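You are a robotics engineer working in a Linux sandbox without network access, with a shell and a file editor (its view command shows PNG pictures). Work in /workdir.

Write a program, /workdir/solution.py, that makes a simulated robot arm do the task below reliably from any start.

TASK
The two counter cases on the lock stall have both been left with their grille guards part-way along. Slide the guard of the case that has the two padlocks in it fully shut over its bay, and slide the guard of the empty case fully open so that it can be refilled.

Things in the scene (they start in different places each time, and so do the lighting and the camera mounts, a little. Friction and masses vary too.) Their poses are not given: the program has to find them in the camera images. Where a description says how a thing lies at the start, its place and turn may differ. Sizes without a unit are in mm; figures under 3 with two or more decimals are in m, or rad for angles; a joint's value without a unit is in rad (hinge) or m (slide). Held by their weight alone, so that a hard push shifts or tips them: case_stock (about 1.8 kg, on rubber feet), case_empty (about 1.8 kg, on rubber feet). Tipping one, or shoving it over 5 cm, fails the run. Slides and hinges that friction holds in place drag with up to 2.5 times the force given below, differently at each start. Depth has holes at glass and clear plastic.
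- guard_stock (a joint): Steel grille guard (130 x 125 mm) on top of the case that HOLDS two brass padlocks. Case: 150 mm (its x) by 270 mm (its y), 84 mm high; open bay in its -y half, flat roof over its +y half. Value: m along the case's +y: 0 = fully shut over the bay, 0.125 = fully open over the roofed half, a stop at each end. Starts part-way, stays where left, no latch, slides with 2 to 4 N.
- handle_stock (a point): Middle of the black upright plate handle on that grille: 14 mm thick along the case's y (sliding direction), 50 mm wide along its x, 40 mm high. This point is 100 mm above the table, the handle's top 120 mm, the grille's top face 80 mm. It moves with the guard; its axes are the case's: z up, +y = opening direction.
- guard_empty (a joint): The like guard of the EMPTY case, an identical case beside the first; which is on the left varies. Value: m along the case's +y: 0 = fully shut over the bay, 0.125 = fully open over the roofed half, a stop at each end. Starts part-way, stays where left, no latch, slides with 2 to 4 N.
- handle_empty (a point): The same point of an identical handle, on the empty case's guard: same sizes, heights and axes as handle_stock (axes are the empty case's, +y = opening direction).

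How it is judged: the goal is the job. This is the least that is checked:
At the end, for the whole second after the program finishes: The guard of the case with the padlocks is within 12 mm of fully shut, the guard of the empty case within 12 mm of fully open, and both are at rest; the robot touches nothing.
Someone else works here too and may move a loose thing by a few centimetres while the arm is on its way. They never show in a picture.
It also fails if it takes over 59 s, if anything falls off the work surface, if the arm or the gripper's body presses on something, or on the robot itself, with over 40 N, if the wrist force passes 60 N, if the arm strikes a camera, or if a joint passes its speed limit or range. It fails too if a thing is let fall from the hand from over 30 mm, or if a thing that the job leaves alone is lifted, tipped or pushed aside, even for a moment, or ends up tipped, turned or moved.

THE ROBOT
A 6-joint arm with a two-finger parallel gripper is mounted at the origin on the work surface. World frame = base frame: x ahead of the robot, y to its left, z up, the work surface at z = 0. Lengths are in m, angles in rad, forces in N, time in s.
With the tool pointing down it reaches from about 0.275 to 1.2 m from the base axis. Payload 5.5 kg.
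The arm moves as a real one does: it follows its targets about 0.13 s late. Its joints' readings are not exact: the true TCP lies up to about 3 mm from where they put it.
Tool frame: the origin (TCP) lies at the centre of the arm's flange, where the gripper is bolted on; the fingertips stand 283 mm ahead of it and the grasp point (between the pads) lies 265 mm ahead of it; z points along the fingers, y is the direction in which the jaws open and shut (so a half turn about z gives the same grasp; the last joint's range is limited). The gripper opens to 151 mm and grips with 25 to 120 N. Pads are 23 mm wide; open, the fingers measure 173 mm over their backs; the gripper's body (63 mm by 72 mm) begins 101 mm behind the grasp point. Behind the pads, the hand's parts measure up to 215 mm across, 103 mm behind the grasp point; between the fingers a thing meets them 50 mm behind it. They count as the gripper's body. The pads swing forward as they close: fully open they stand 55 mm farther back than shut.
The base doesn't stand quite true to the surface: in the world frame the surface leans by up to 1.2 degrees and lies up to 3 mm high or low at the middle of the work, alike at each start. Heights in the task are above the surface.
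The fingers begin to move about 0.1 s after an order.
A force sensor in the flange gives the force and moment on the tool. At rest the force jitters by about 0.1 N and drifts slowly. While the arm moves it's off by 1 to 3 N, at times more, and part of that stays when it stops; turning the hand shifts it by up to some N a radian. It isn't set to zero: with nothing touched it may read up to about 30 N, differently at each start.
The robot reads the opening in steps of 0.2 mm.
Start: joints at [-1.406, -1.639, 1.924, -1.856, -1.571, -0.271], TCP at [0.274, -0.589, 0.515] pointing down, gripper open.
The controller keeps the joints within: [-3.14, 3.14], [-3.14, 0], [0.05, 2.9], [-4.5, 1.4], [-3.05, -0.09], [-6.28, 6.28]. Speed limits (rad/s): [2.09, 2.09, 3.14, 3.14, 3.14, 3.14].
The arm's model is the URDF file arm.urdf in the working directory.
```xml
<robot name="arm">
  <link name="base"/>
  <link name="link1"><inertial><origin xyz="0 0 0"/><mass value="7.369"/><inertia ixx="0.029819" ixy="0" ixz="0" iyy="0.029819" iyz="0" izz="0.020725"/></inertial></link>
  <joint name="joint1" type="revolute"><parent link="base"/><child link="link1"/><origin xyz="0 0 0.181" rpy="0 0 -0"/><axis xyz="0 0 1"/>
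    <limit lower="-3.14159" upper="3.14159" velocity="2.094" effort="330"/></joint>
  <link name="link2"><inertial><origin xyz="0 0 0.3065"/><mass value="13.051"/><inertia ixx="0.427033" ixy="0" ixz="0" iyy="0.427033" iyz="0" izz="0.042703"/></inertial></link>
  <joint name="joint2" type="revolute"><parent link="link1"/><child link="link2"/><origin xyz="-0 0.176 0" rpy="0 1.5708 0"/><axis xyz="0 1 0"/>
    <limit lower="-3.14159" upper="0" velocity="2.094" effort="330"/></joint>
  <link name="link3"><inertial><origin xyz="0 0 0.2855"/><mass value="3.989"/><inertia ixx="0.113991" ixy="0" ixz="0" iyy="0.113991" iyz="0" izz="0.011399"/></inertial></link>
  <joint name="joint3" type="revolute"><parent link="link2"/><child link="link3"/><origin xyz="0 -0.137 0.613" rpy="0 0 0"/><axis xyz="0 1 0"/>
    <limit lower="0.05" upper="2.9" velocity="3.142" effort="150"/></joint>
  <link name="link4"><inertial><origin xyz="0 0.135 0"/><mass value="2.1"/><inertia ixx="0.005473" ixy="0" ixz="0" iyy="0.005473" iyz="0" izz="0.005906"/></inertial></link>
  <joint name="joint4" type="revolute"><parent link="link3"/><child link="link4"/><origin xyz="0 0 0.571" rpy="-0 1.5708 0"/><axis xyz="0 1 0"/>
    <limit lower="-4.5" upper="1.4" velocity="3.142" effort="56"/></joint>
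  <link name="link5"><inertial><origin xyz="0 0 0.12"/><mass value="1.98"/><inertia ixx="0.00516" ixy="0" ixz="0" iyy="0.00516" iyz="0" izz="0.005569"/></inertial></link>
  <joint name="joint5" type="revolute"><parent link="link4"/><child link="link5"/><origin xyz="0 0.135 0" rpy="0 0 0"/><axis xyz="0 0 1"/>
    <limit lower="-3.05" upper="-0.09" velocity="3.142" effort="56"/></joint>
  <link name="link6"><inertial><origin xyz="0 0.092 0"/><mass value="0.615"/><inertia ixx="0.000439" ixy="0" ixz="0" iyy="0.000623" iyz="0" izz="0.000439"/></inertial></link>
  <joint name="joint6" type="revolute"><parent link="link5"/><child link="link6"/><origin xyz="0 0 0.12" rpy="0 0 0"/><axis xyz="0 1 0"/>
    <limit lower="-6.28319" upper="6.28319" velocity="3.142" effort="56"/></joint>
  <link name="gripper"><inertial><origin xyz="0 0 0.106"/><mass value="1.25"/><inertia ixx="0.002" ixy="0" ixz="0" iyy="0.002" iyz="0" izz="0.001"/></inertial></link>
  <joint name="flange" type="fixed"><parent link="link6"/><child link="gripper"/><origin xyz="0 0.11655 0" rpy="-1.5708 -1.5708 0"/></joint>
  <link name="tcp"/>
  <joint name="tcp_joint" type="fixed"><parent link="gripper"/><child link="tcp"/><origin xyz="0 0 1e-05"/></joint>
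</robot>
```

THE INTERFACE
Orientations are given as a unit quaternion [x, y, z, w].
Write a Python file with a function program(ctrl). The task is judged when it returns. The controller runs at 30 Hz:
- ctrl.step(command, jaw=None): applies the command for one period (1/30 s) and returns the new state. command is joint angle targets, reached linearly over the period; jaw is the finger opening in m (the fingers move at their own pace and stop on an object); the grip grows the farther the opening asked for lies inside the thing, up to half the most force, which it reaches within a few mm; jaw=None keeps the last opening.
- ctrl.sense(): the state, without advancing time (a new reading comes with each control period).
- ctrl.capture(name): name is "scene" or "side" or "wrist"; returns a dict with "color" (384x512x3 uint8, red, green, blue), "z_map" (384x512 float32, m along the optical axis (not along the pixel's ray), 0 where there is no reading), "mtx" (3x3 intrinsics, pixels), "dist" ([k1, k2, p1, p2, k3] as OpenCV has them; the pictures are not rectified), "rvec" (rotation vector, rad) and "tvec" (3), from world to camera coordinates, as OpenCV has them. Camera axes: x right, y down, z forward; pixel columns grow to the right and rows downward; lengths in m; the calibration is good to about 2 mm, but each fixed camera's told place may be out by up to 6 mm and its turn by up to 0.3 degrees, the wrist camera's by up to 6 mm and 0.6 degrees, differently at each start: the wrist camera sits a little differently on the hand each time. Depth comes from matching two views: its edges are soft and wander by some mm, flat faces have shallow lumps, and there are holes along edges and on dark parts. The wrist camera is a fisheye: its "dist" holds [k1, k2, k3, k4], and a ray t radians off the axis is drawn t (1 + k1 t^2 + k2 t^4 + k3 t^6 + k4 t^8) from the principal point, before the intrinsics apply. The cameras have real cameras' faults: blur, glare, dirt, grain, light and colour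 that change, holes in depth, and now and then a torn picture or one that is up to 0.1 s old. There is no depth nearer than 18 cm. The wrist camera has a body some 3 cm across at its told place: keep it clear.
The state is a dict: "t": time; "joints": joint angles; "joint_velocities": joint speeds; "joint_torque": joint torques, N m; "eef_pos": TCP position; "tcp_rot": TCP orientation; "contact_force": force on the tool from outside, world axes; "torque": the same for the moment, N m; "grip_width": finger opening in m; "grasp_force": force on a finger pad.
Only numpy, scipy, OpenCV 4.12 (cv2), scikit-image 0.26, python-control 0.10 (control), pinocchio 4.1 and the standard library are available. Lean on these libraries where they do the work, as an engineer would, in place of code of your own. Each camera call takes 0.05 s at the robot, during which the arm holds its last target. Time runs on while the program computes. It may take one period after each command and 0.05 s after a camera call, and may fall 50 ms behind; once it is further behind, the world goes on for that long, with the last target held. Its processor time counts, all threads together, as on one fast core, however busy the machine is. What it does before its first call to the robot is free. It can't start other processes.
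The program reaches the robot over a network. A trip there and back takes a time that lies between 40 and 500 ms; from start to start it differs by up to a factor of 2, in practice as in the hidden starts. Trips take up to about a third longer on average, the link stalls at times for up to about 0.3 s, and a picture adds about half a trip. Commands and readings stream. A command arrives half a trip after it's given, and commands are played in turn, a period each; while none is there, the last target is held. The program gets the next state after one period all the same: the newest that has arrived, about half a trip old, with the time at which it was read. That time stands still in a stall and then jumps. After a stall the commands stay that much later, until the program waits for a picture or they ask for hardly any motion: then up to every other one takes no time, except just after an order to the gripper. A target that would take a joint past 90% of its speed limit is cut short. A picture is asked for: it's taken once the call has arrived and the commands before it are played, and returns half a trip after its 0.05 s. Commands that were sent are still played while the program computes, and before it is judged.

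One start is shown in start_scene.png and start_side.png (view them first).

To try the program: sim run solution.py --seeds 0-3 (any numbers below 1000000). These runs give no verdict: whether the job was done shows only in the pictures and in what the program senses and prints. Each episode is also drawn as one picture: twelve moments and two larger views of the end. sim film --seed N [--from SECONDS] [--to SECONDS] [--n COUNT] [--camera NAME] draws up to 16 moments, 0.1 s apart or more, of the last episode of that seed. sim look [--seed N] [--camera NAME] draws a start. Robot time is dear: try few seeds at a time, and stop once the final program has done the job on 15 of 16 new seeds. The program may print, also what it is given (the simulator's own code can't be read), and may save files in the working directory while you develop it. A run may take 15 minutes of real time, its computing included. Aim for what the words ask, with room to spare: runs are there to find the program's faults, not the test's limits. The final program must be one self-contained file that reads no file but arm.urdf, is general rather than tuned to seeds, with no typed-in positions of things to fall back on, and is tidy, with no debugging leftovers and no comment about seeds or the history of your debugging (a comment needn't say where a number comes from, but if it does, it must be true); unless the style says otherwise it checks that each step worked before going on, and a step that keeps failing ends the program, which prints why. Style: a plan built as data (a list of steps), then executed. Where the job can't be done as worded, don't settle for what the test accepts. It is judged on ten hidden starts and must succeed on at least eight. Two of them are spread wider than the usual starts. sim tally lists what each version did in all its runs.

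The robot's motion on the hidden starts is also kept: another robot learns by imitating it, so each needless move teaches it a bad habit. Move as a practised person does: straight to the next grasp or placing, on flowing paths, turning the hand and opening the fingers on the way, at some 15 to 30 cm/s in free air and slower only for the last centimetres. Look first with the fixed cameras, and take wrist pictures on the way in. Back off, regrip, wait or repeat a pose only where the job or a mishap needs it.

View /workdir/start_scene.png

View /workdir/start_side.png

```bash
cd /workdir; ls -la; sim --help; sim run --help; sim look --help; sim film --help; nproc; which python python3
```

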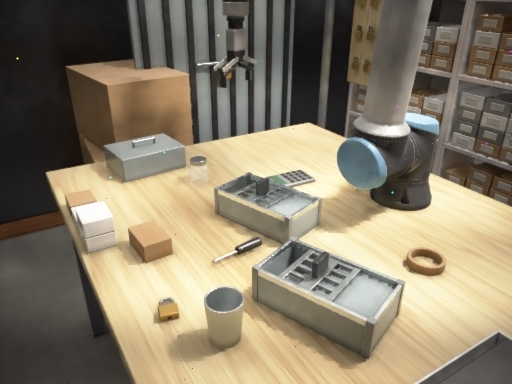

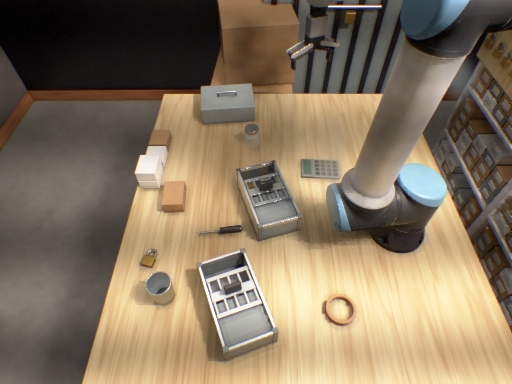

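```text
total 520
drwxr-xr-x  3 agent agent   4096 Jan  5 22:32 .
drwxr-xr-x 23 root  root    4096 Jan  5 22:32 ..
-rw-r--r--  1 agent agent   2861 Jan  1  1970 arm.urdf
drwxr-xr-x  2 agent agent   4096 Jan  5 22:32 pics
-rw-r--r--  1 agent agent 251054 Jan  1  1970 start_scene.png
-rw-r--r--  1 agent agent 258663 Jan  1  1970 start_side.png
usage: sim [-h] {run,look,film,tally} ...

positional arguments:
  {run,look,film,tally}

options:
  -h, --help            show this help message and exit
usage: sim run [-h] [--seeds SEEDS] [--film] program

positional arguments:
  program

options:
  -h, --help     show this help message and exit
  --seeds SEEDS
  --film
usage: sim look [-h] [--seed SEED] [--camera CAMERA]

options:
  -h, --help       show this help message and exit
  --seed SEED
  --camera CAMERA
usage: sim film [-h] [--seed SEED] [--from START] [--to STOP] [--n N]
                [--camera CAMERA]

options:
  -h, --help       show this help message and exit
  --seed SEED
  --from START
  --to STOP
  --n N
  --camera CAMERA
4
/bin/python
/bin/python3
```

```bash
cd /workdir; cat arm.urdf | tail -8; for s in 0 1 2; do sim look --seed $s; done; sim look --seed 0 --camera wrist; ls pics; python -c "import matplotlib; print(matplotlib.__version__)"; python -c "import pinocchio, cv2; print('ok')"
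```

```text
  <link name="link6"><inertial><origin xyz="0 0.092 0"/><mass value="0.615"/><inertia ixx="0.000439" ixy="0" ixz="0" iyy="0.000623" iyz="0" izz="0.000439"/></inertial></link>
  <joint name="joint6" type="revolute"><parent link="link5"/><child link="link6"/><origin xyz="0 0 0.12" rpy="0 0 0"/><axis xyz="0 1 0"/>
    <limit lower="-6.28319" upper="6.28319" velocity="3.142" effort="56"/></joint>
  <link name="gripper"><inertial><origin xyz="0 0 0.106"/><mass value="1.25"/><inertia ixx="0.002" ixy="0" ixz="0" iyy="0.002" iyz="0" izz="0.001"/></inertial></link>
  <joint name="flange" type="fixed"><parent link="link6"/><child link="gripper"/><origin xyz="0 0.11655 0" rpy="-1.5708 -1.5708 0"/></joint>
  <link name="tcp"/>
  <joint name="tcp_joint" type="fixed"><parent link="gripper"/><child link="tcp"/><origin xyz="0 0 1e-05"/></joint>
</robot>picture: /workdir/pics/look_1.png
picture: /workdir/pics/look_2.png
picture: /workdir/pics/look_3.png
picture: /workdir/pics/look_4.png
look_1.png
look_2.png
look_3.png
look_4.png
3.11.2
ok
```

View /workdir/pics/look_1.png

View /workdir/pics/look_2.png

View /workdir/pics/look_3.png

View /workdir/pics/look_4.png

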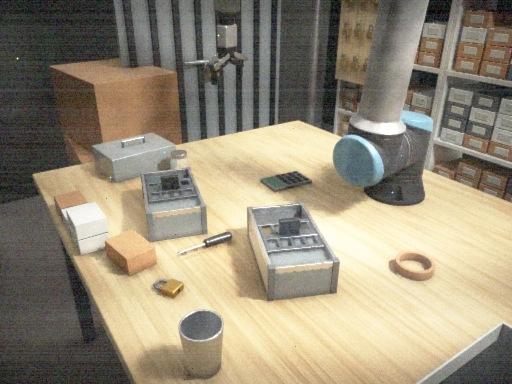

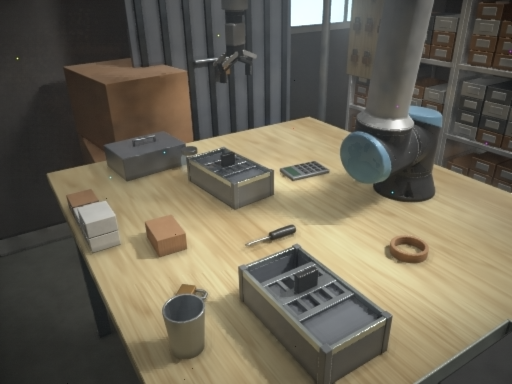

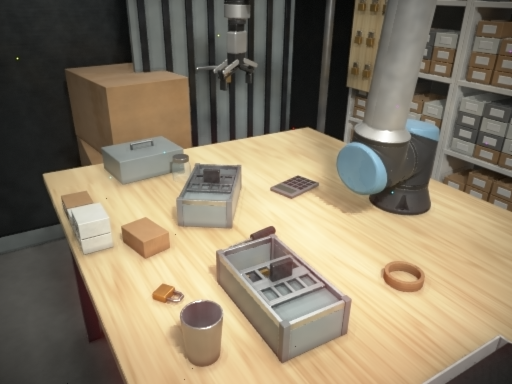

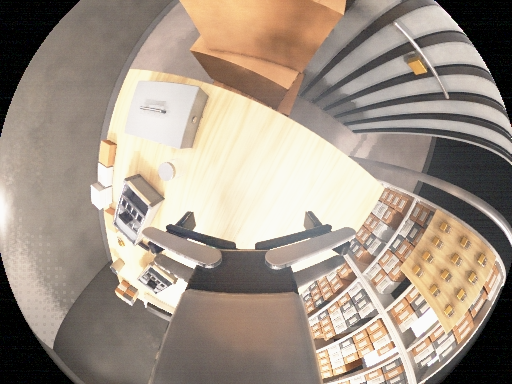

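```bash
cd /workdir; mkdir -p data dev; cat > dev/cap.py <<'E'
import pickle, os, time
def program(ctrl):
    d={'s':ctrl.sense()}
    for i in range(2):
        for n in ('scene','side'):
            d[n+str(i)]=ctrl.capture(n); print(n, ctrl.sense()['t'])
    d['wrist']=ctrl.capture('wrist')
    k=0
    print(os.getcwd(), os.getpid())
    f='data/cap_%d.pkl'%time.time_ns()
    pickle.dump(d,open(f,'wb')); print(f)
    if len(os.listdir('data'))<3: print(d['s'])
E
sim run dev/cap.py --seeds 0-7; ls data
```

```text
seed 0: ran (2.76 s)
  peaks (forces smoothed over 0.04 s; joint_speed as a share of its limit): {'wrist_N': 0.04, 'joint_speed': 0.0}
  printed:
    scene 0.2167
    side 0.525
    scene 0.8
    side 1.0833
    /workdir 1172
    data/cap_1799188429349457769.pkl
    {'t': 0.0, 'joints': array([-1.40603033, -1.63871676,  1.92425824, -1.85628843, -1.57080039,
           -0.27107929]), 'joint_velocities': array([ 8.62596017e-05, -2.14192340e-04, -7.44024093e-04, -2.40022330e-04,
            1.18530511e-04, -1.23068002e-04]), 'joint_torque': array([ 1.35061945e-01, -3.95137297e+01, -4.73530802e+01, -4.56112629e+00,
            3.17828489e-02,  6.34697615e-03]), 'eef_pos': array([ 0.27436489, -0.58924942,  0.51518108]), 'tcp_rot': array([ 8.43260582e-01, -5.37504967e-01, -1.80161786e-05, -1.69996372e-05]), 'contact_force': array([ 2.40756166,  4.21266437, -7.02976051]), 'torque': array([ 0.13079179, -0.01675549,  0.0358259 ]), 'grasp_force': 0.0, 'grip_width': 0.150752}
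seed 1: ran (2.74 s)
  peaks (forces smoothed over 0.04 s; joint_speed as a share of its limit): {'wrist_N': 0.04, 'joint_speed': 0.0}
  printed:
    scene 0.2083
    side 0.475
    scene 0.7833
    side 1.0583
    /workdir 1175
    data/cap_1799188429668516729.pkl
seed 2: ran (2.63 s)
  peaks (forces smoothed over 0.04 s; joint_speed as a share of its limit): {'wrist_N': 0.04, 'joint_speed': 0.0}
  printed:
    scene 0.1833
    side 0.4667
    scene 0.7417
    side 1.0
    /workdir 1178
    data/cap_1799188429353468571.pkl
    {'t': 0.0, 'joints': array([-1.40594376, -1.63868168,  1.92423051, -1.85629187, -1.57083011,
           -0.27095209]), 'joint_velocities': array([-0.00042873, -0.00030055,  0.00028903,  0.00025021,  0.00102692,
           -0.000587  ]), 'joint_torque': array([ 1.35118893e-01, -3.95484901e+01, -4.73536997e+01, -4.56144230e+00,
            3.32212453e-02, -1.14127036e-02]), 'eef_pos': array([ 0.27441573, -0.58924578,  0.51517805]), 'tcp_rot': array([ 8.43249661e-01, -5.37522100e-01, -3.03756656e-05, -8.51603491e-06]), 'contact_force': array([-0.18371445, -1.39994992, -6.11143178]), 'torque': array([ 0.04391263, -0.08771759,  0.02021485]), 'grasp_force': 0.0, 'grip_width': 0.150752}
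seed 3: ran (2.82 s)
  peaks (forces smoothed over 0.04 s; joint_speed as a share of its limit): {'wrist_N': 0.04, 'joint_speed': 0.0}
  printed:
    scene 0.2167
    side 0.5
    scene 0.7917
    side 1.1167
    /workdir 1181
    data/cap_1799188431095930545.pkl
seed 4: ran (2.78 s)
  peaks (forces smoothed over 0.04 s; joint_speed as a share of its limit): {'wrist_N': 0.04, 'joint_speed': 0.0}
  printed:
    scene 0.1917
    side 0.4917
    scene 0.775
    side 1.1
    /workdir 2228
    data/cap_1799188439724645154.pkl
seed 5: ran (2.59 s)
  peaks (forces smoothed over 0.04 s; joint_speed as a share of its limit): {'wrist_N': 0.04, 'joint_speed': 0.0}
  printed:
    scene 0.1917
    side 0.4417
    scene 0.6917
    side 0.95
    /workdir 2231
    data/cap_1799188439068202647.pkl
seed 6: ran (3.13 s)
  peaks (forces smoothed over 0.04 s; joint_speed as a share of its limit): {'wrist_N': 0.04, 'joint_speed': 0.0}
  printed:
    scene 0.2333
    side 0.5417
    scene 0.8667
    side 1.4
    /workdir 2234
    data/cap_1799188441164708914.pkl
seed 7: ran (2.41 s)
  peaks (forces smoothed over 0.04 s; joint_speed as a share of its limit): {'wrist_N': 0.04, 'joint_speed': 0.0}
  printed:
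    scene 0.1667
    side 0.3833
    scene 0.6083
    side 0.8333
    /workdir 2237
    data/cap_1799188441737572787.pkl
8 run
cap_1799188429349457769.pkl
cap_1799188429353468571.pkl
cap_1799188429668516729.pkl
cap_1799188431095930545.pkl
cap_1799188439068202647.pkl
cap_1799188439724645154.pkl
cap_1799188441164708914.pkl
cap_1799188441737572787.pkl
```

```bash
cd /workdir/data; mv cap_*349457769.pkl s0.pkl; mv cap_*668516729.pkl s1.pkl; mv cap_*353468571.pkl s2.pkl; mv cap_*095930545.pkl s3.pkl; mv cap_*724645154.pkl s4.pkl; mv cap_*068202647.pkl s5.pkl; mv cap_*164708914.pkl s6.pkl; mv cap_*737572787.pkl s7.pkl; cd ..
cat > dev/v1.py <<'E'
import pickle, numpy as np, cv2
np.set_printoptions(precision=4,suppress=True)
import matplotlib; matplotlib.use('Agg'); import matplotlib.pyplot as plt
from scipy.spatial.transform import Rotation as Ro
D=[pickle.load(open(f'data/s{i}.pkl','rb')) for i in range(8)]
for d in D[:3]:
  for n in ('scene0','side0','wrist'):
    c=d[n]; R=cv2.Rodrigues(np.array(c['rvec']))[0]; p=-R.T@c['tvec']
    print(n,list(c.keys()),c['mtx'].ravel(),c['dist'],p,R[2])
    if n=='wrist':
        Rt=Ro.from_quat(d['s']['tcp_rot']).as_matrix(); print('in tool',Rt.T@(p-d['s']['eef_pos']),'\n',Rt.T@R.T)
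im=np.vstack([np.hstack([D[i*4+j]['side0']['color'] for j in range(4)]) for i in range(2)])
cv2.imwrite('pics/a.png',im[...,::-1])
def cloud(c):
    h,w=c['z_map'].shape
    u,v=np.meshgrid(np.arange(w),np.arange(h))
    xy=cv2.undistortPoints(np.stack([u,v],-1).reshape(-1,1,2).astype(float),c['mtx'],np.array(c['dist'])).reshape(h,w,2)
    P=np.dstack([xy,np.ones((h,w))])*c['z_map'][...,None]
    R=cv2.Rodrigues(np.array(c['rvec']))[0]
    W=(P-c['tvec'])@R; W[c['z_map']==0]=np.nan
    return W
f,a=plt.subplots(2,2,figsize=(18,14))
for k,n in enumerate(('scene0','side0')):
    W=cloud(D[2][n]); a[k,0].imshow(D[2][n]['color']); a[k,1].imshow(W[...,2],vmin=-.02,vmax=.14,cmap='turbo')
    for x in a[k]: x.set_xlim(100,400); x.set_ylim(384,130)
plt.tight_layout(); plt.savefig('pics/b.png')
E
python dev/v1.py
```

View /workdir/pics/a.png

View /workdir/pics/b.png

```text
scene0 ['color', 'z_map', 'mtx', 'dist', 'rvec', 'tvec'] [428.84   0.   255.5    0.   428.84 191.5    0.     0.     1.  ] [0. 0. 0. 0. 0.] [1.0742 0.7764 0.6155] [-0.5083 -0.7395 -0.4413]
side0 ['color', 'z_map', 'mtx', 'dist', 'rvec', 'tvec'] [347.288   0.    252.364   0.    346.856 193.084   0.      0.      1.   ] [-0.0552  0.0623 -0.0002  0.0015 -0.0211] [0.507  0.6585 1.0396] [ 0.0035 -0.6156 -0.788 ]
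wrist ['color', 'z_map', 'mtx', 'dist', 'rvec', 'tvec'] [142.5707   0.     256.2253   0.     142.5707 194.0493   0.       0.
   1.    ] [ 0.0748 -0.0302  0.0038 -0.0005] [ 0.3026 -0.6777  0.4547] [-0.143   0.3054 -0.9414]
in tool [0.0921 0.0118 0.0605] 
 [[ 0.0011 -0.9414 -0.3372]
 [ 1.      0.001   0.0007]
 [-0.0004 -0.3372  0.9414]]
scene0 ['color', 'z_map', 'mtx', 'dist', 'rvec', 'tvec'] [428.84   0.   255.5    0.   428.84 191.5    0.     0.     1.  ] [0. 0. 0. 0. 0.] [1.0584 0.7971 0.6163] [-0.4716 -0.7583 -0.4501]
side0 ['color', 'z_map', 'mtx', 'dist', 'rvec', 'tvec'] [347.288   0.    252.364   0.    346.856 193.084   0.      0.      1.   ] [-0.0552  0.0623 -0.0002  0.0015 -0.0211] [0.5235 0.656  1.0352] [-0.025  -0.6195 -0.7846]
wrist ['color', 'z_map', 'mtx', 'dist', 'rvec', 'tvec'] [142.5707   0.     256.2253   0.     142.5707 194.0493   0.       0.
   1.    ] [ 0.0748 -0.0302  0.0038 -0.0005] [ 0.3026 -0.6777  0.4547] [-0.143   0.3054 -0.9414]
in tool [0.0921 0.0118 0.0605] 
 [[ 0.0012 -0.9414 -0.3373]
 [ 1.      0.001   0.0008]
 [-0.0004 -0.3373  0.9414]]
scene0 ['color', 'z_map', 'mtx', 'dist', 'rvec', 'tvec'] [428.84   0.   255.5    0.   428.84 191.5    0.     0.     1.  ] [0. 0. 0. 0. 0.] [1.0467 0.8026 0.6106] [-0.4827 -0.7635 -0.4289]
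side0 ['color', 'z_map', 'mtx', 'dist', 'rvec', 'tvec'] [347.288   0.    252.364   0.    346.856 193.084   0.      0.      1.   ] [-0.0552  0.0623 -0.0002  0.0015 -0.0211] [0.5086 0.6668 1.0436] [ 0.0014 -0.6177 -0.7864]
wrist ['color', 'z_map', 'mtx', 'dist', 'rvec', 'tvec'] [142.5707   0.     256.2253   0.     142.5707 194.0493   0.       0.
   1.    ] [ 0.0748 -0.0302  0.0038 -0.0005] [ 0.3026 -0.6777  0.4547] [-0.143   0.3054 -0.9414]
in tool [0.0921 0.0118 0.0605] 
 [[ 0.0012 -0.9414 -0.3372]
 [ 1.      0.001   0.0007]
 [-0.0003 -0.3372  0.9414]]
```

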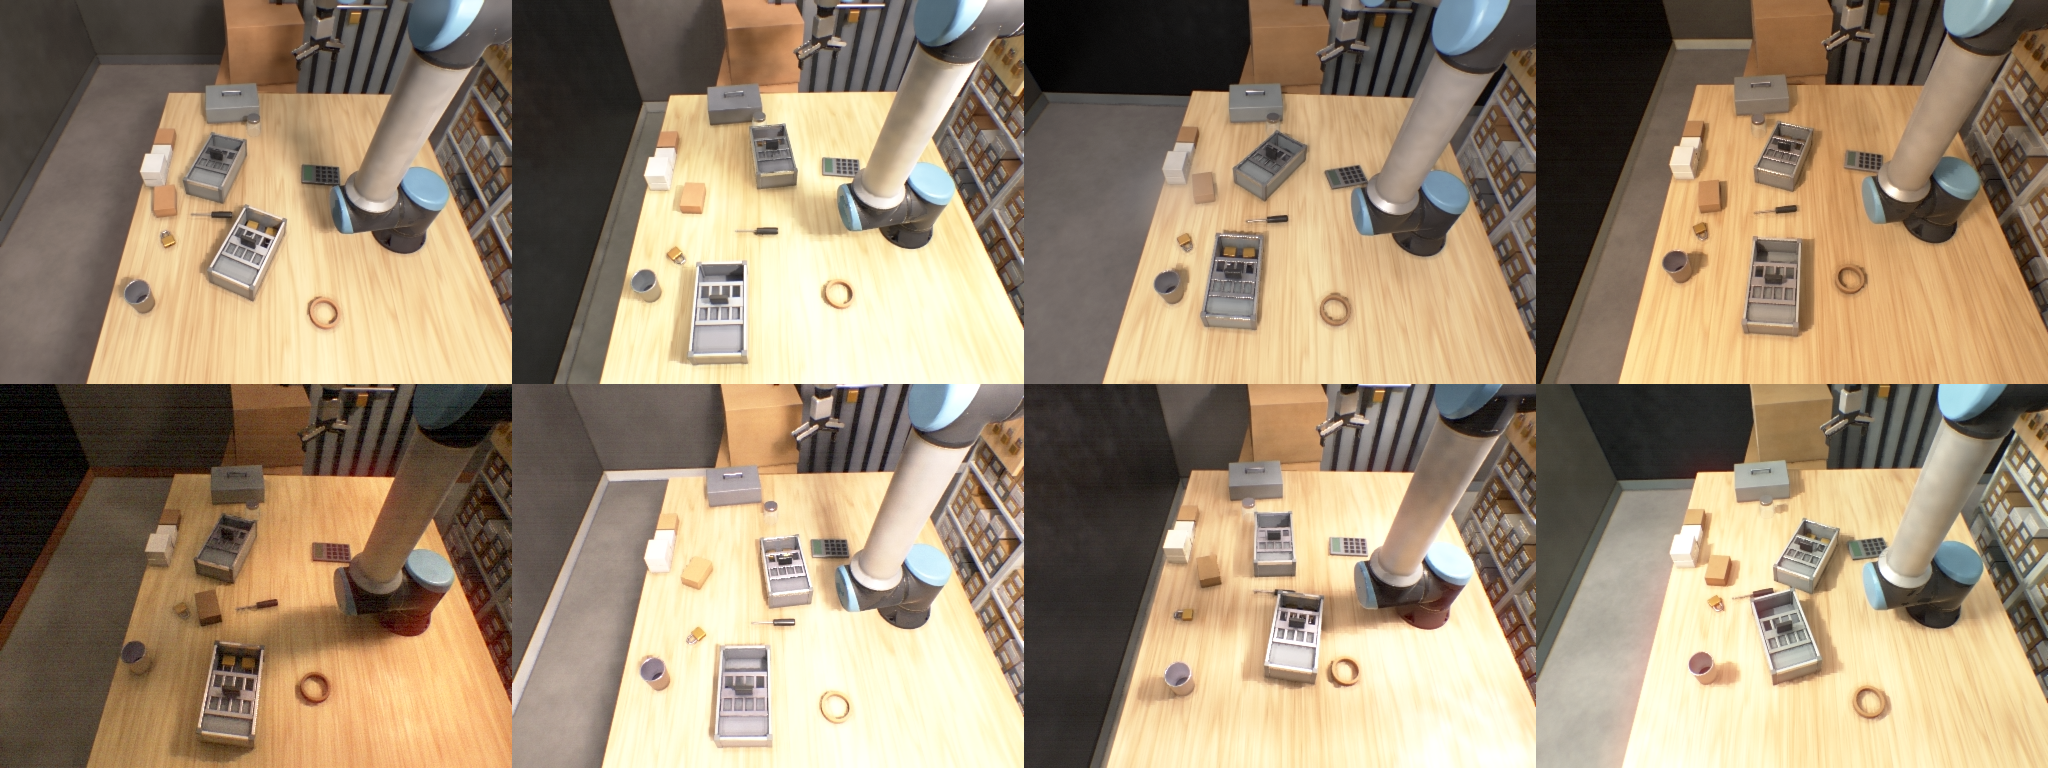

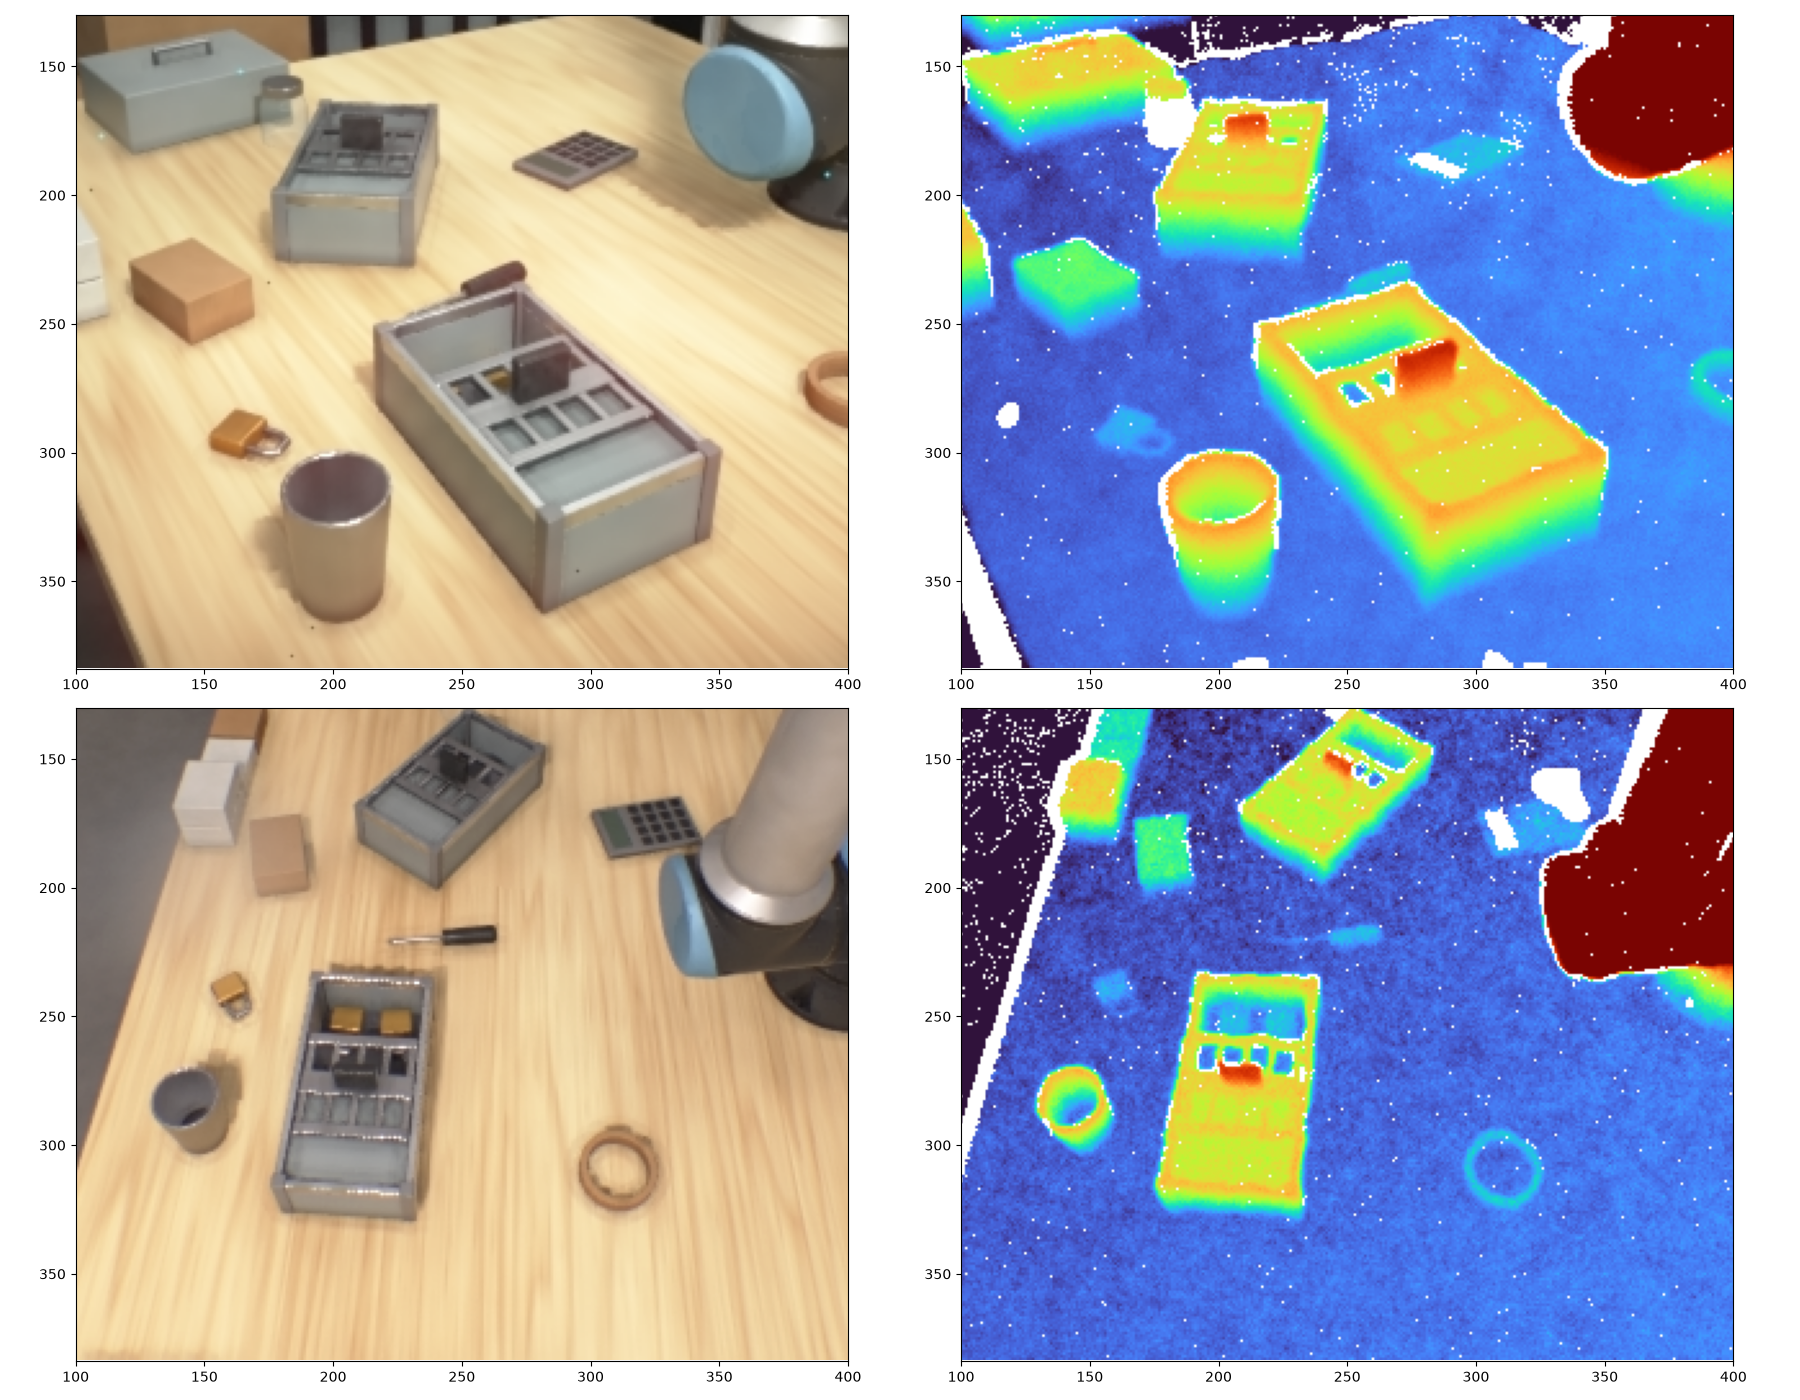

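```bash
cd /workdir; cat > dev/v2.py <<'E'
import pickle, numpy as np, cv2
np.set_printoptions(precision=4,suppress=True)
import matplotlib; matplotlib.use('Agg'); import matplotlib.pyplot as plt
D=[pickle.load(open(f'data/s{i}.pkl','rb')) for i in range(8)]
def cloud(c):
    h,w=c['z_map'].shape
    u,v=np.meshgrid(np.arange(w),np.arange(h))
    xy=cv2.undistortPoints(np.stack([u,v],-1).reshape(-1,1,2).astype(float),c['mtx'],np.array(c['dist'])).reshape(h,w,2)
    P=np.dstack([xy,np.ones((h,w))])*c['z_map'][...,None]
    R=cv2.Rodrigues(np.array(c['rvec']))[0]
    W=(P-c['tvec'])@R
    return W[c['z_map']>0]
f,a=plt.subplots(2,4,figsize=(20,14))
for i in range(8):
  for k,n in enumerate(('scene0','side0')):
    W=cloud(D[i][n]); m=(abs(W[:,2])<.03)&(np.hypot(W[:,0],W[:,1])<1.1)&(W[:,0]>.1)
    P=W[m]; co=np.zeros(3); A=np.c_[P[:,:2],np.ones(len(P))]
    for t in (.03,.012,.006,.004,.004):
        s=abs(A@co-P[:,2])<t; co=np.linalg.lstsq(A[s],P[s,2],rcond=None)[0]
    print(i,n,co,co@[.55,0,1],np.std((A@co-P[:,2])[s]))
    W[:,2]-=np.c_[W[:,:2],np.ones(len(W))]@co
    W=W[(W[:,2]<.14)&(W[:,2]>.01)]; W=W[np.argsort(W[:,2])]
    if i in (1,4,6,7):
      x=a[k,(1,4,6,7).index(i)]; x.scatter(W[:,0],W[:,1],c=W[:,2],s=2,cmap='turbo',vmin=0,vmax=.13); x.set_xlim(.2,1); x.set_ylim(-.7,.5); x.set_aspect(1)
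plt.tight_layout(); plt.savefig('pics/b.png')
E
python dev/v2.py
```

View /workdir/pics/b.png

```text
0 scene0 [-0.0162  0.0124  0.012 ] 0.0030568736426518795 0.0016546092346706794
0 side0 [-0.0182  0.0105  0.0114] 0.0013366224371695618 0.0020356394867062804
1 scene0 [-0.0123  0.0107  0.0043] -0.00247022604811754 0.0016693315155327767
1 side0 [-0.0163  0.0088  0.0102] 0.0011884577690231355 0.00204501764170093
2 scene0 [-0.0162  0.0127  0.0111] 0.0021438092764403636 0.001674084251879774
2 side0 [-0.01    0.0101  0.0025] -0.0030336323726836926 0.0020523770632331103
3 scene0 [-0.0139  0.0077  0.008 ] 0.0003594580381380691 0.001684560513206861
3 side0 [-0.0123  0.0051  0.0137] 0.006880859480302111 0.0020346162214283335
4 scene0 [-0.0167  0.0091  0.0173] 0.008131945208721587 0.001699939361271032
4 side0 [-0.0163  0.0103  0.0104] 0.001443782585378535 0.002041769074581172
5 scene0 [-0.0165  0.0071  0.0153] 0.006249719094194023 0.0016958958696849027
5 side0 [-0.014   0.0112  0.012 ] 0.004306922531526705 0.0020418622669949923
6 scene0 [-0.0127  0.0101  0.0104] 0.0033842851500177447 0.00166487022829242
6 side0 [-0.0115  0.0081  0.0153] 0.0089368043068903 0.0020151759969640197
7 scene0 [-0.0169  0.0092  0.0146] 0.005332324704771203 0.0016217636603479456
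7 side0 [-0.0151  0.0086  0.0119] 0.003596552614533604 0.0020245705027676863
```

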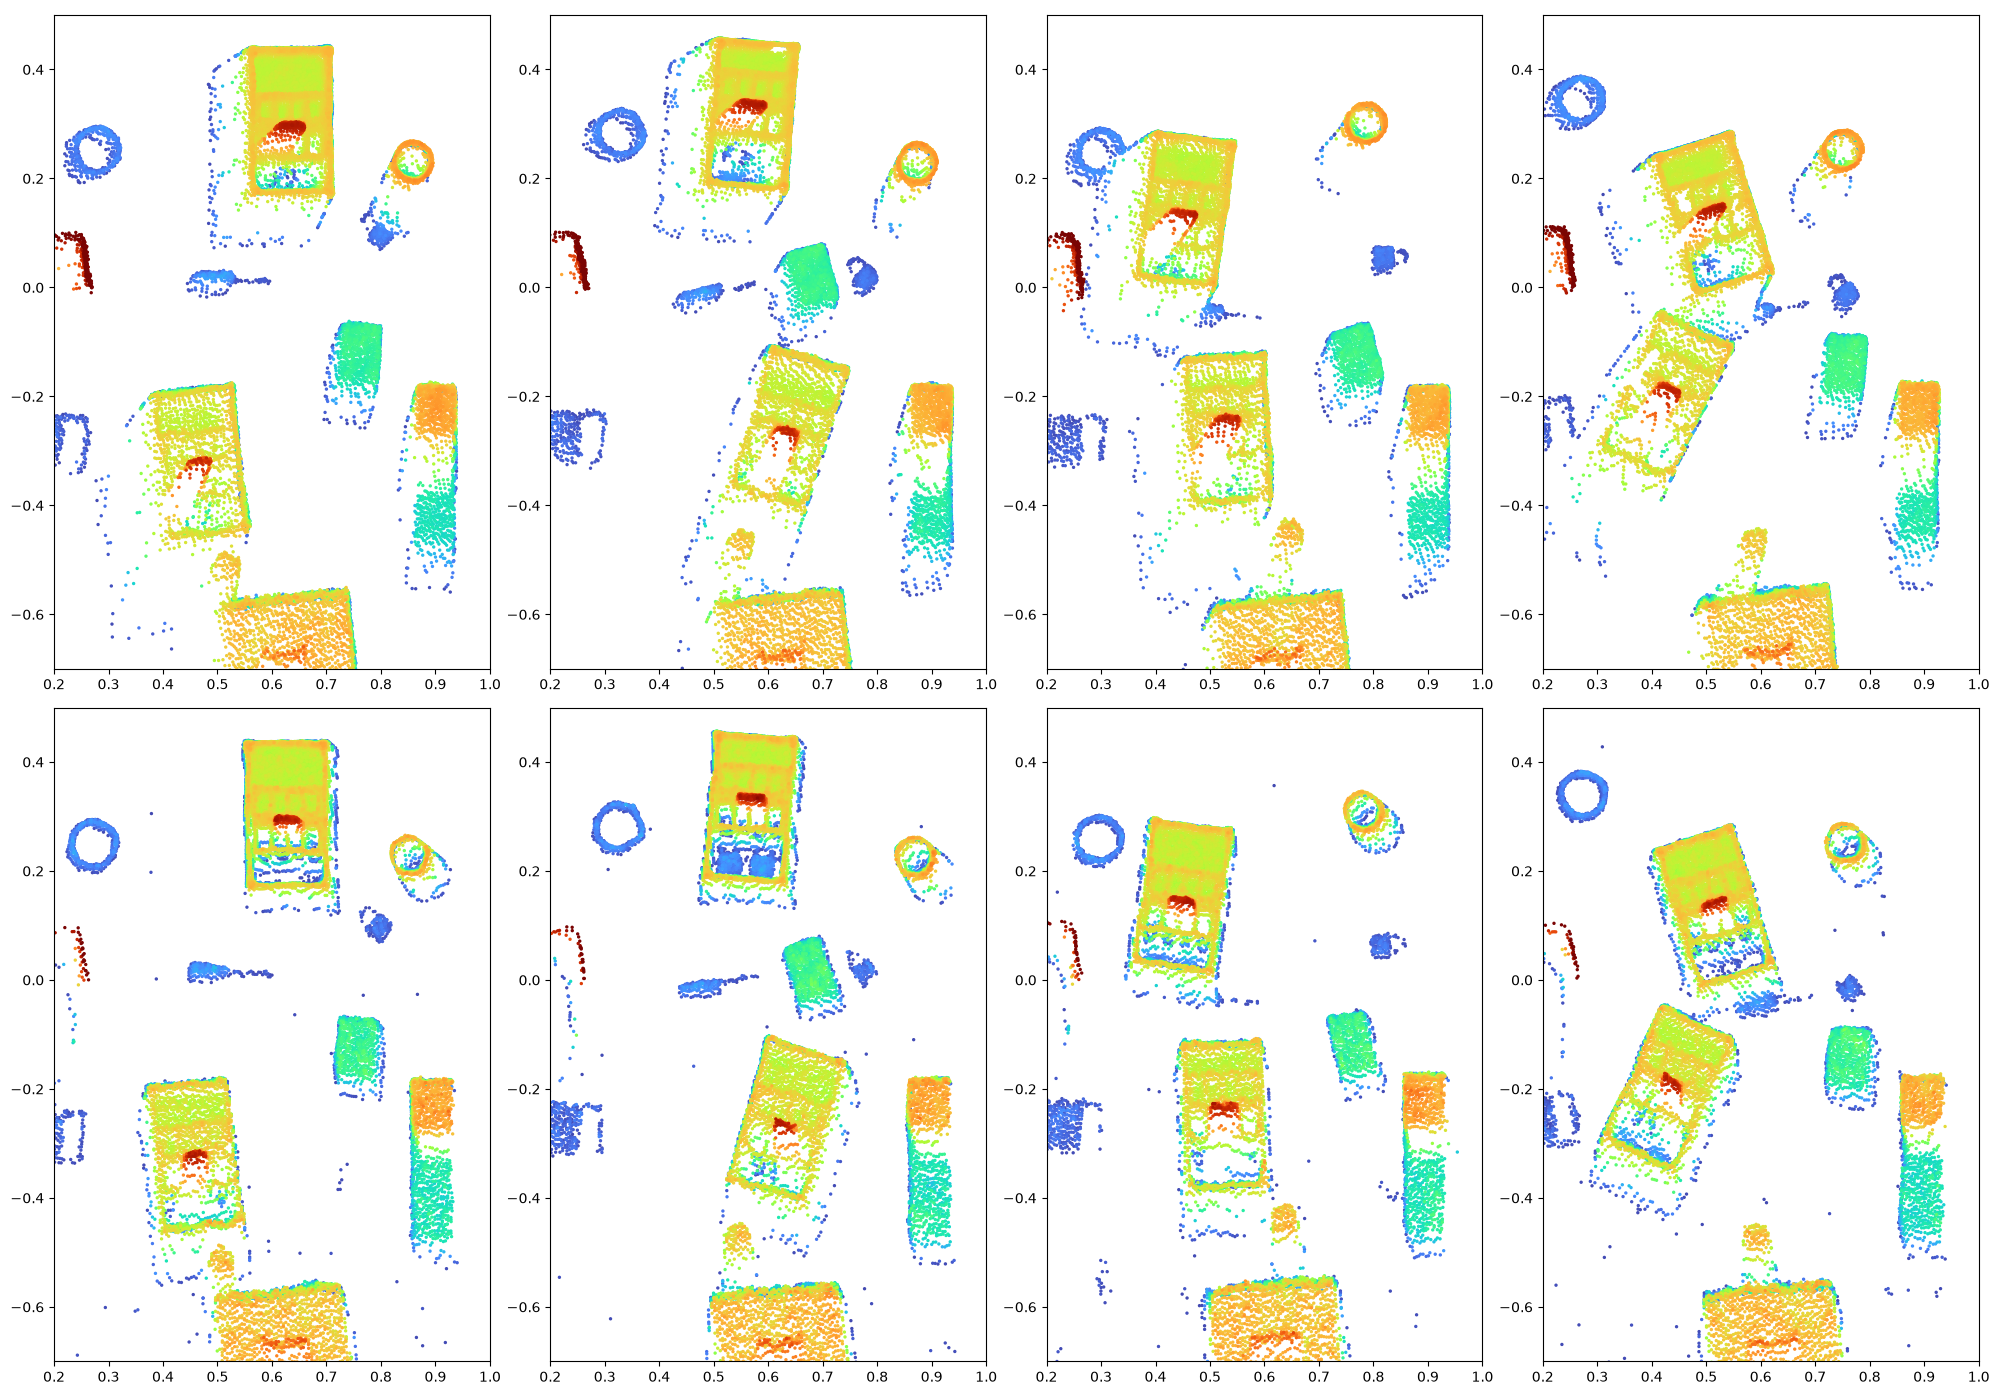

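```bash
cd /workdir; cat > dev/per.py <<'E'
import numpy as np, cv2
from scipy.optimize import least_squares
CELL=.005
def rz(a): c,s=np.cos(a),np.sin(a); return np.array([[c,-s,0],[s,c,0],[0,0,1]])
_r={}
def rays(c):
    k=(c['mtx'].tobytes())
    if k not in _r:
        h,w=c['z_map'].shape
        px=np.dstack(np.meshgrid(np.arange(w),np.arange(h))).reshape(-1,1,2).astype(float)
        f=cv2.fisheye.undistortPoints if len(c['dist'])==4 else cv2.undistortPoints
        xy=f(px,c['mtx'],np.array(c['dist'])).reshape(-1,2)
        _r[k]=np.c_[xy,np.ones(len(xy))]
    return _r[k]
def cloud(c):
    z=c['z_map'].ravel(); r=rays(c); ok=(z>0)&(abs(r).max(1)<4)
    R=cv2.Rodrigues(np.array(c['rvec']))[0]
    return (r[ok]*z[ok,None]-c['tvec'])@R, c['color'].reshape(-1,3)[ok]
def plane(W):
    P=W[(abs(W[:,2])<.03)&(np.hypot(W[:,0],W[:,1])<1.1)][::10]; co=np.zeros(3); A=np.c_[P[:,:2],np.ones(len(P))]
    for t in (.03,.012,.006,.004,.004):
        s=abs(A@co-P[:,2])<t; co=np.linalg.lstsq(A[s],P[s,2],rcond=None)[0]
    return co
def candidates(P,centre,half,yaws,count):
    n=int(2*half/CELL); o=centre-half
    P=P[(P[:,2]>.062)&(P[:,2]<.125)]
    ij=np.floor((P[:,:2]-o)/CELL).astype(int); ij=ij[((ij>=0)&(ij<n)).all(1)]
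    G=np.zeros((n,n),np.float32); G[ij[:,0],ij[:,1]]=1
    G=cv2.morphologyEx(G,cv2.MORPH_CLOSE,np.ones((3,3)))
    a=np.arange(-36,37)*CELL; X,Y=np.meshgrid(a,a,indexing='ij')
    S=[]
    for yaw in yaws:
        x=X*np.cos(yaw)+Y*np.sin(yaw); y=-X*np.sin(yaw)+Y*np.cos(yaw)
        d=np.maximum(abs(x)-.075,abs(y)-.135)
        rim=(d<0)&(d>-.012); out=(d>.005)&(d<.02)
        S.append(cv2.filter2D(G,-1,rim/rim.sum()-out/out.sum(),borderType=cv2.BORDER_CONSTANT))
    S=np.array(S); B=S.max(0); res=[]
    for _ in range(count):
        i,j=np.unravel_index(B.argmax(),B.shape)
        res.append((*(o+(np.array([i,j])+.5)*CELL),yaws[S[:,i,j].argmax()],B[i,j]))
        cv2.circle(B,(int(j),int(i)),int(.12/CELL),-1,-1)
    return res
E
cat > dev/v3.py <<'E'
import sys; sys.path.insert(0,'dev')
from per import *
import pickle,time
from scipy.spatial.transform import Rotation as Ro
np.set_printoptions(precision=3,suppress=True)
import matplotlib; matplotlib.use('Agg'); import matplotlib.pyplot as plt
f,a=plt.subplots(3,4,figsize=(22,16))
for i in range(8):
    d=pickle.load(open(f'data/s{i}.pkl','rb'))
    for n in ('scene0','side0'):
        W,C=cloud(d[n]); co=plane(W); R=Ro.align_vectors([[-co[0],-co[1],1]],[[0,0,1]])[0].as_matrix(); W=(W-[0,0,co[2]])@R
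        t=time.process_time(); c=candidates(W,np.array([.6,0]),.7,np.radians(np.arange(-90,90,4)),4); print(i,n,time.process_time()-t,np.array(c).ravel())
        if n=='side0' and i in(1,2,3,5):
            k=(1,2,3,5).index(i)
            x,y,yaw,_=max(c[:2],key=lambda q:q[1]); L=(W-[x,y,0])@rz(yaw); m=(abs(L[:,0])<.1)&(abs(L[:,1])<.16)
            gx,gy=np.meshgrid(np.arange(-.1,.1,.0005),np.arange(-.16,.16,.0005))
            Q=(np.c_[gx.ravel(),gy.ravel(),np.full(gx.size,.08)]@rz(yaw).T+[x,y,0])@R.T+[0,0,co[2]]
            uv=cv2.projectPoints(Q,d[n]['rvec'],d[n]['tvec'],d[n]['mtx'],np.array(d[n]['dist']))[0].reshape(*gx.shape,2).astype('f')
            a[0,k].imshow(cv2.remap(d[n]['color'],uv,None,cv2.INTER_CUBIC),extent=(-100,100,-160,160),origin='lower')
            s=m&(abs(L[:,0])<.055); a[1,k].plot(L[s,1]*1e3,L[s,2]*1e3,'.',ms=2); a[1,k].grid()
            s=m&(abs(L[:,1])<.115); a[2,k].plot(L[s,0]*1e3,L[s,2]*1e3,'.',ms=2); a[2,k].grid()
plt.tight_layout(); plt.savefig('pics/b.png',dpi=90)
E
python dev/v3.py
```

View /workdir/pics/b.png

```text
0 scene0 0.616052329 [ 0.653 -0.257 -0.314  0.89   0.518  0.108 -0.384  0.878  0.603 -0.642
 -1.431  0.475  0.562  0.223 -0.384  0.403]
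0 side0 0.596414893 [ 0.518  0.113 -0.384  0.936  0.653 -0.257 -0.314  0.894  0.633 -0.627
 -1.571  0.601  0.568  0.223 -0.454  0.444]
1 scene0 0.6082927110000003 [ 0.628  0.302  0.035  0.772  0.468 -0.322  0.105  0.757  0.613 -0.627
 -1.571  0.533  0.453 -0.202  0.105  0.362]
1 side0 0.5072239380000001 [ 0.628  0.302  0.035  0.932  0.458 -0.322  0.105  0.911  0.633 -0.627
 -1.571  0.501  0.623  0.423  0.035  0.417]
2 scene0 0.589363219 [ 0.533 -0.262 -0.593  0.866  0.613  0.223  0.035  0.78   0.603 -0.627
 -1.571  0.551  0.603 -0.162 -0.663  0.407]
2 side0 0.5887867769999993 [ 0.628  0.218 -0.035  0.911  0.533 -0.277 -0.593  0.785  0.603 -0.627
 -1.571  0.462  0.628  0.343  0.035  0.442]
3 scene0 0.4976334869999999 [ 0.513 -0.277 -0.314  0.893  0.538  0.253 -0.035  0.813  0.608 -0.642
 -1.431  0.513  0.552 -0.157 -0.314  0.378]
3 side0 0.4713647960000005 [ 0.513 -0.277 -0.314  0.878  0.542  0.258 -0.035  0.874  0.598 -0.642
 -1.431  0.48   0.547 -0.157 -0.244  0.445]
4 scene0 0.4855388000000005 [ 0.638 -0.257 -0.314  0.821  0.568  0.318 -0.105  0.766  0.643 -0.627
 -1.571  0.576  0.598 -0.372 -0.314  0.397]
4 side0 0.4989884130000011 [ 0.568  0.312 -0.105  0.919  0.633 -0.262 -0.314  0.872  0.603 -0.642
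 -1.431  0.48   0.598 -0.377 -0.314  0.426]
5 scene0 0.5139796949999997 [ 0.417 -0.147  0.105  0.816  0.557  0.312 -0.035  0.776  0.613 -0.627
 -1.571  0.503  0.398 -0.027  0.175  0.361]
5 side0 0.49326055700000104 [ 0.412 -0.147  0.105  0.91   0.557  0.318 -0.035  0.909  0.638 -0.627
 -1.571  0.598  0.562  0.443 -0.035  0.453]
6 scene0 0.5612686260000004 [ 0.533 -0.262  0.035  0.783  0.448  0.138 -0.105  0.761  0.613 -0.642
 -1.431  0.487  0.528 -0.127 -0.035  0.367]
6 side0 0.4927897539999986 [ 0.448  0.148 -0.175  0.911  0.523 -0.252  0.035  0.842  0.598 -0.627
 -1.571  0.614  0.528 -0.117 -0.035  0.439]
7 scene0 0.5036302789999993 [ 0.422 -0.197 -0.454  0.78   0.508  0.133  0.314  0.735  0.598 -0.622
 -1.571  0.542  0.483 -0.072 -0.454  0.346]
7 side0 0.4937447470000009 [ 0.518  0.128  0.314  0.903  0.427 -0.207 -0.454  0.825  0.633 -0.627
 -1.571  0.559  0.478  0.253  0.314  0.457]
```

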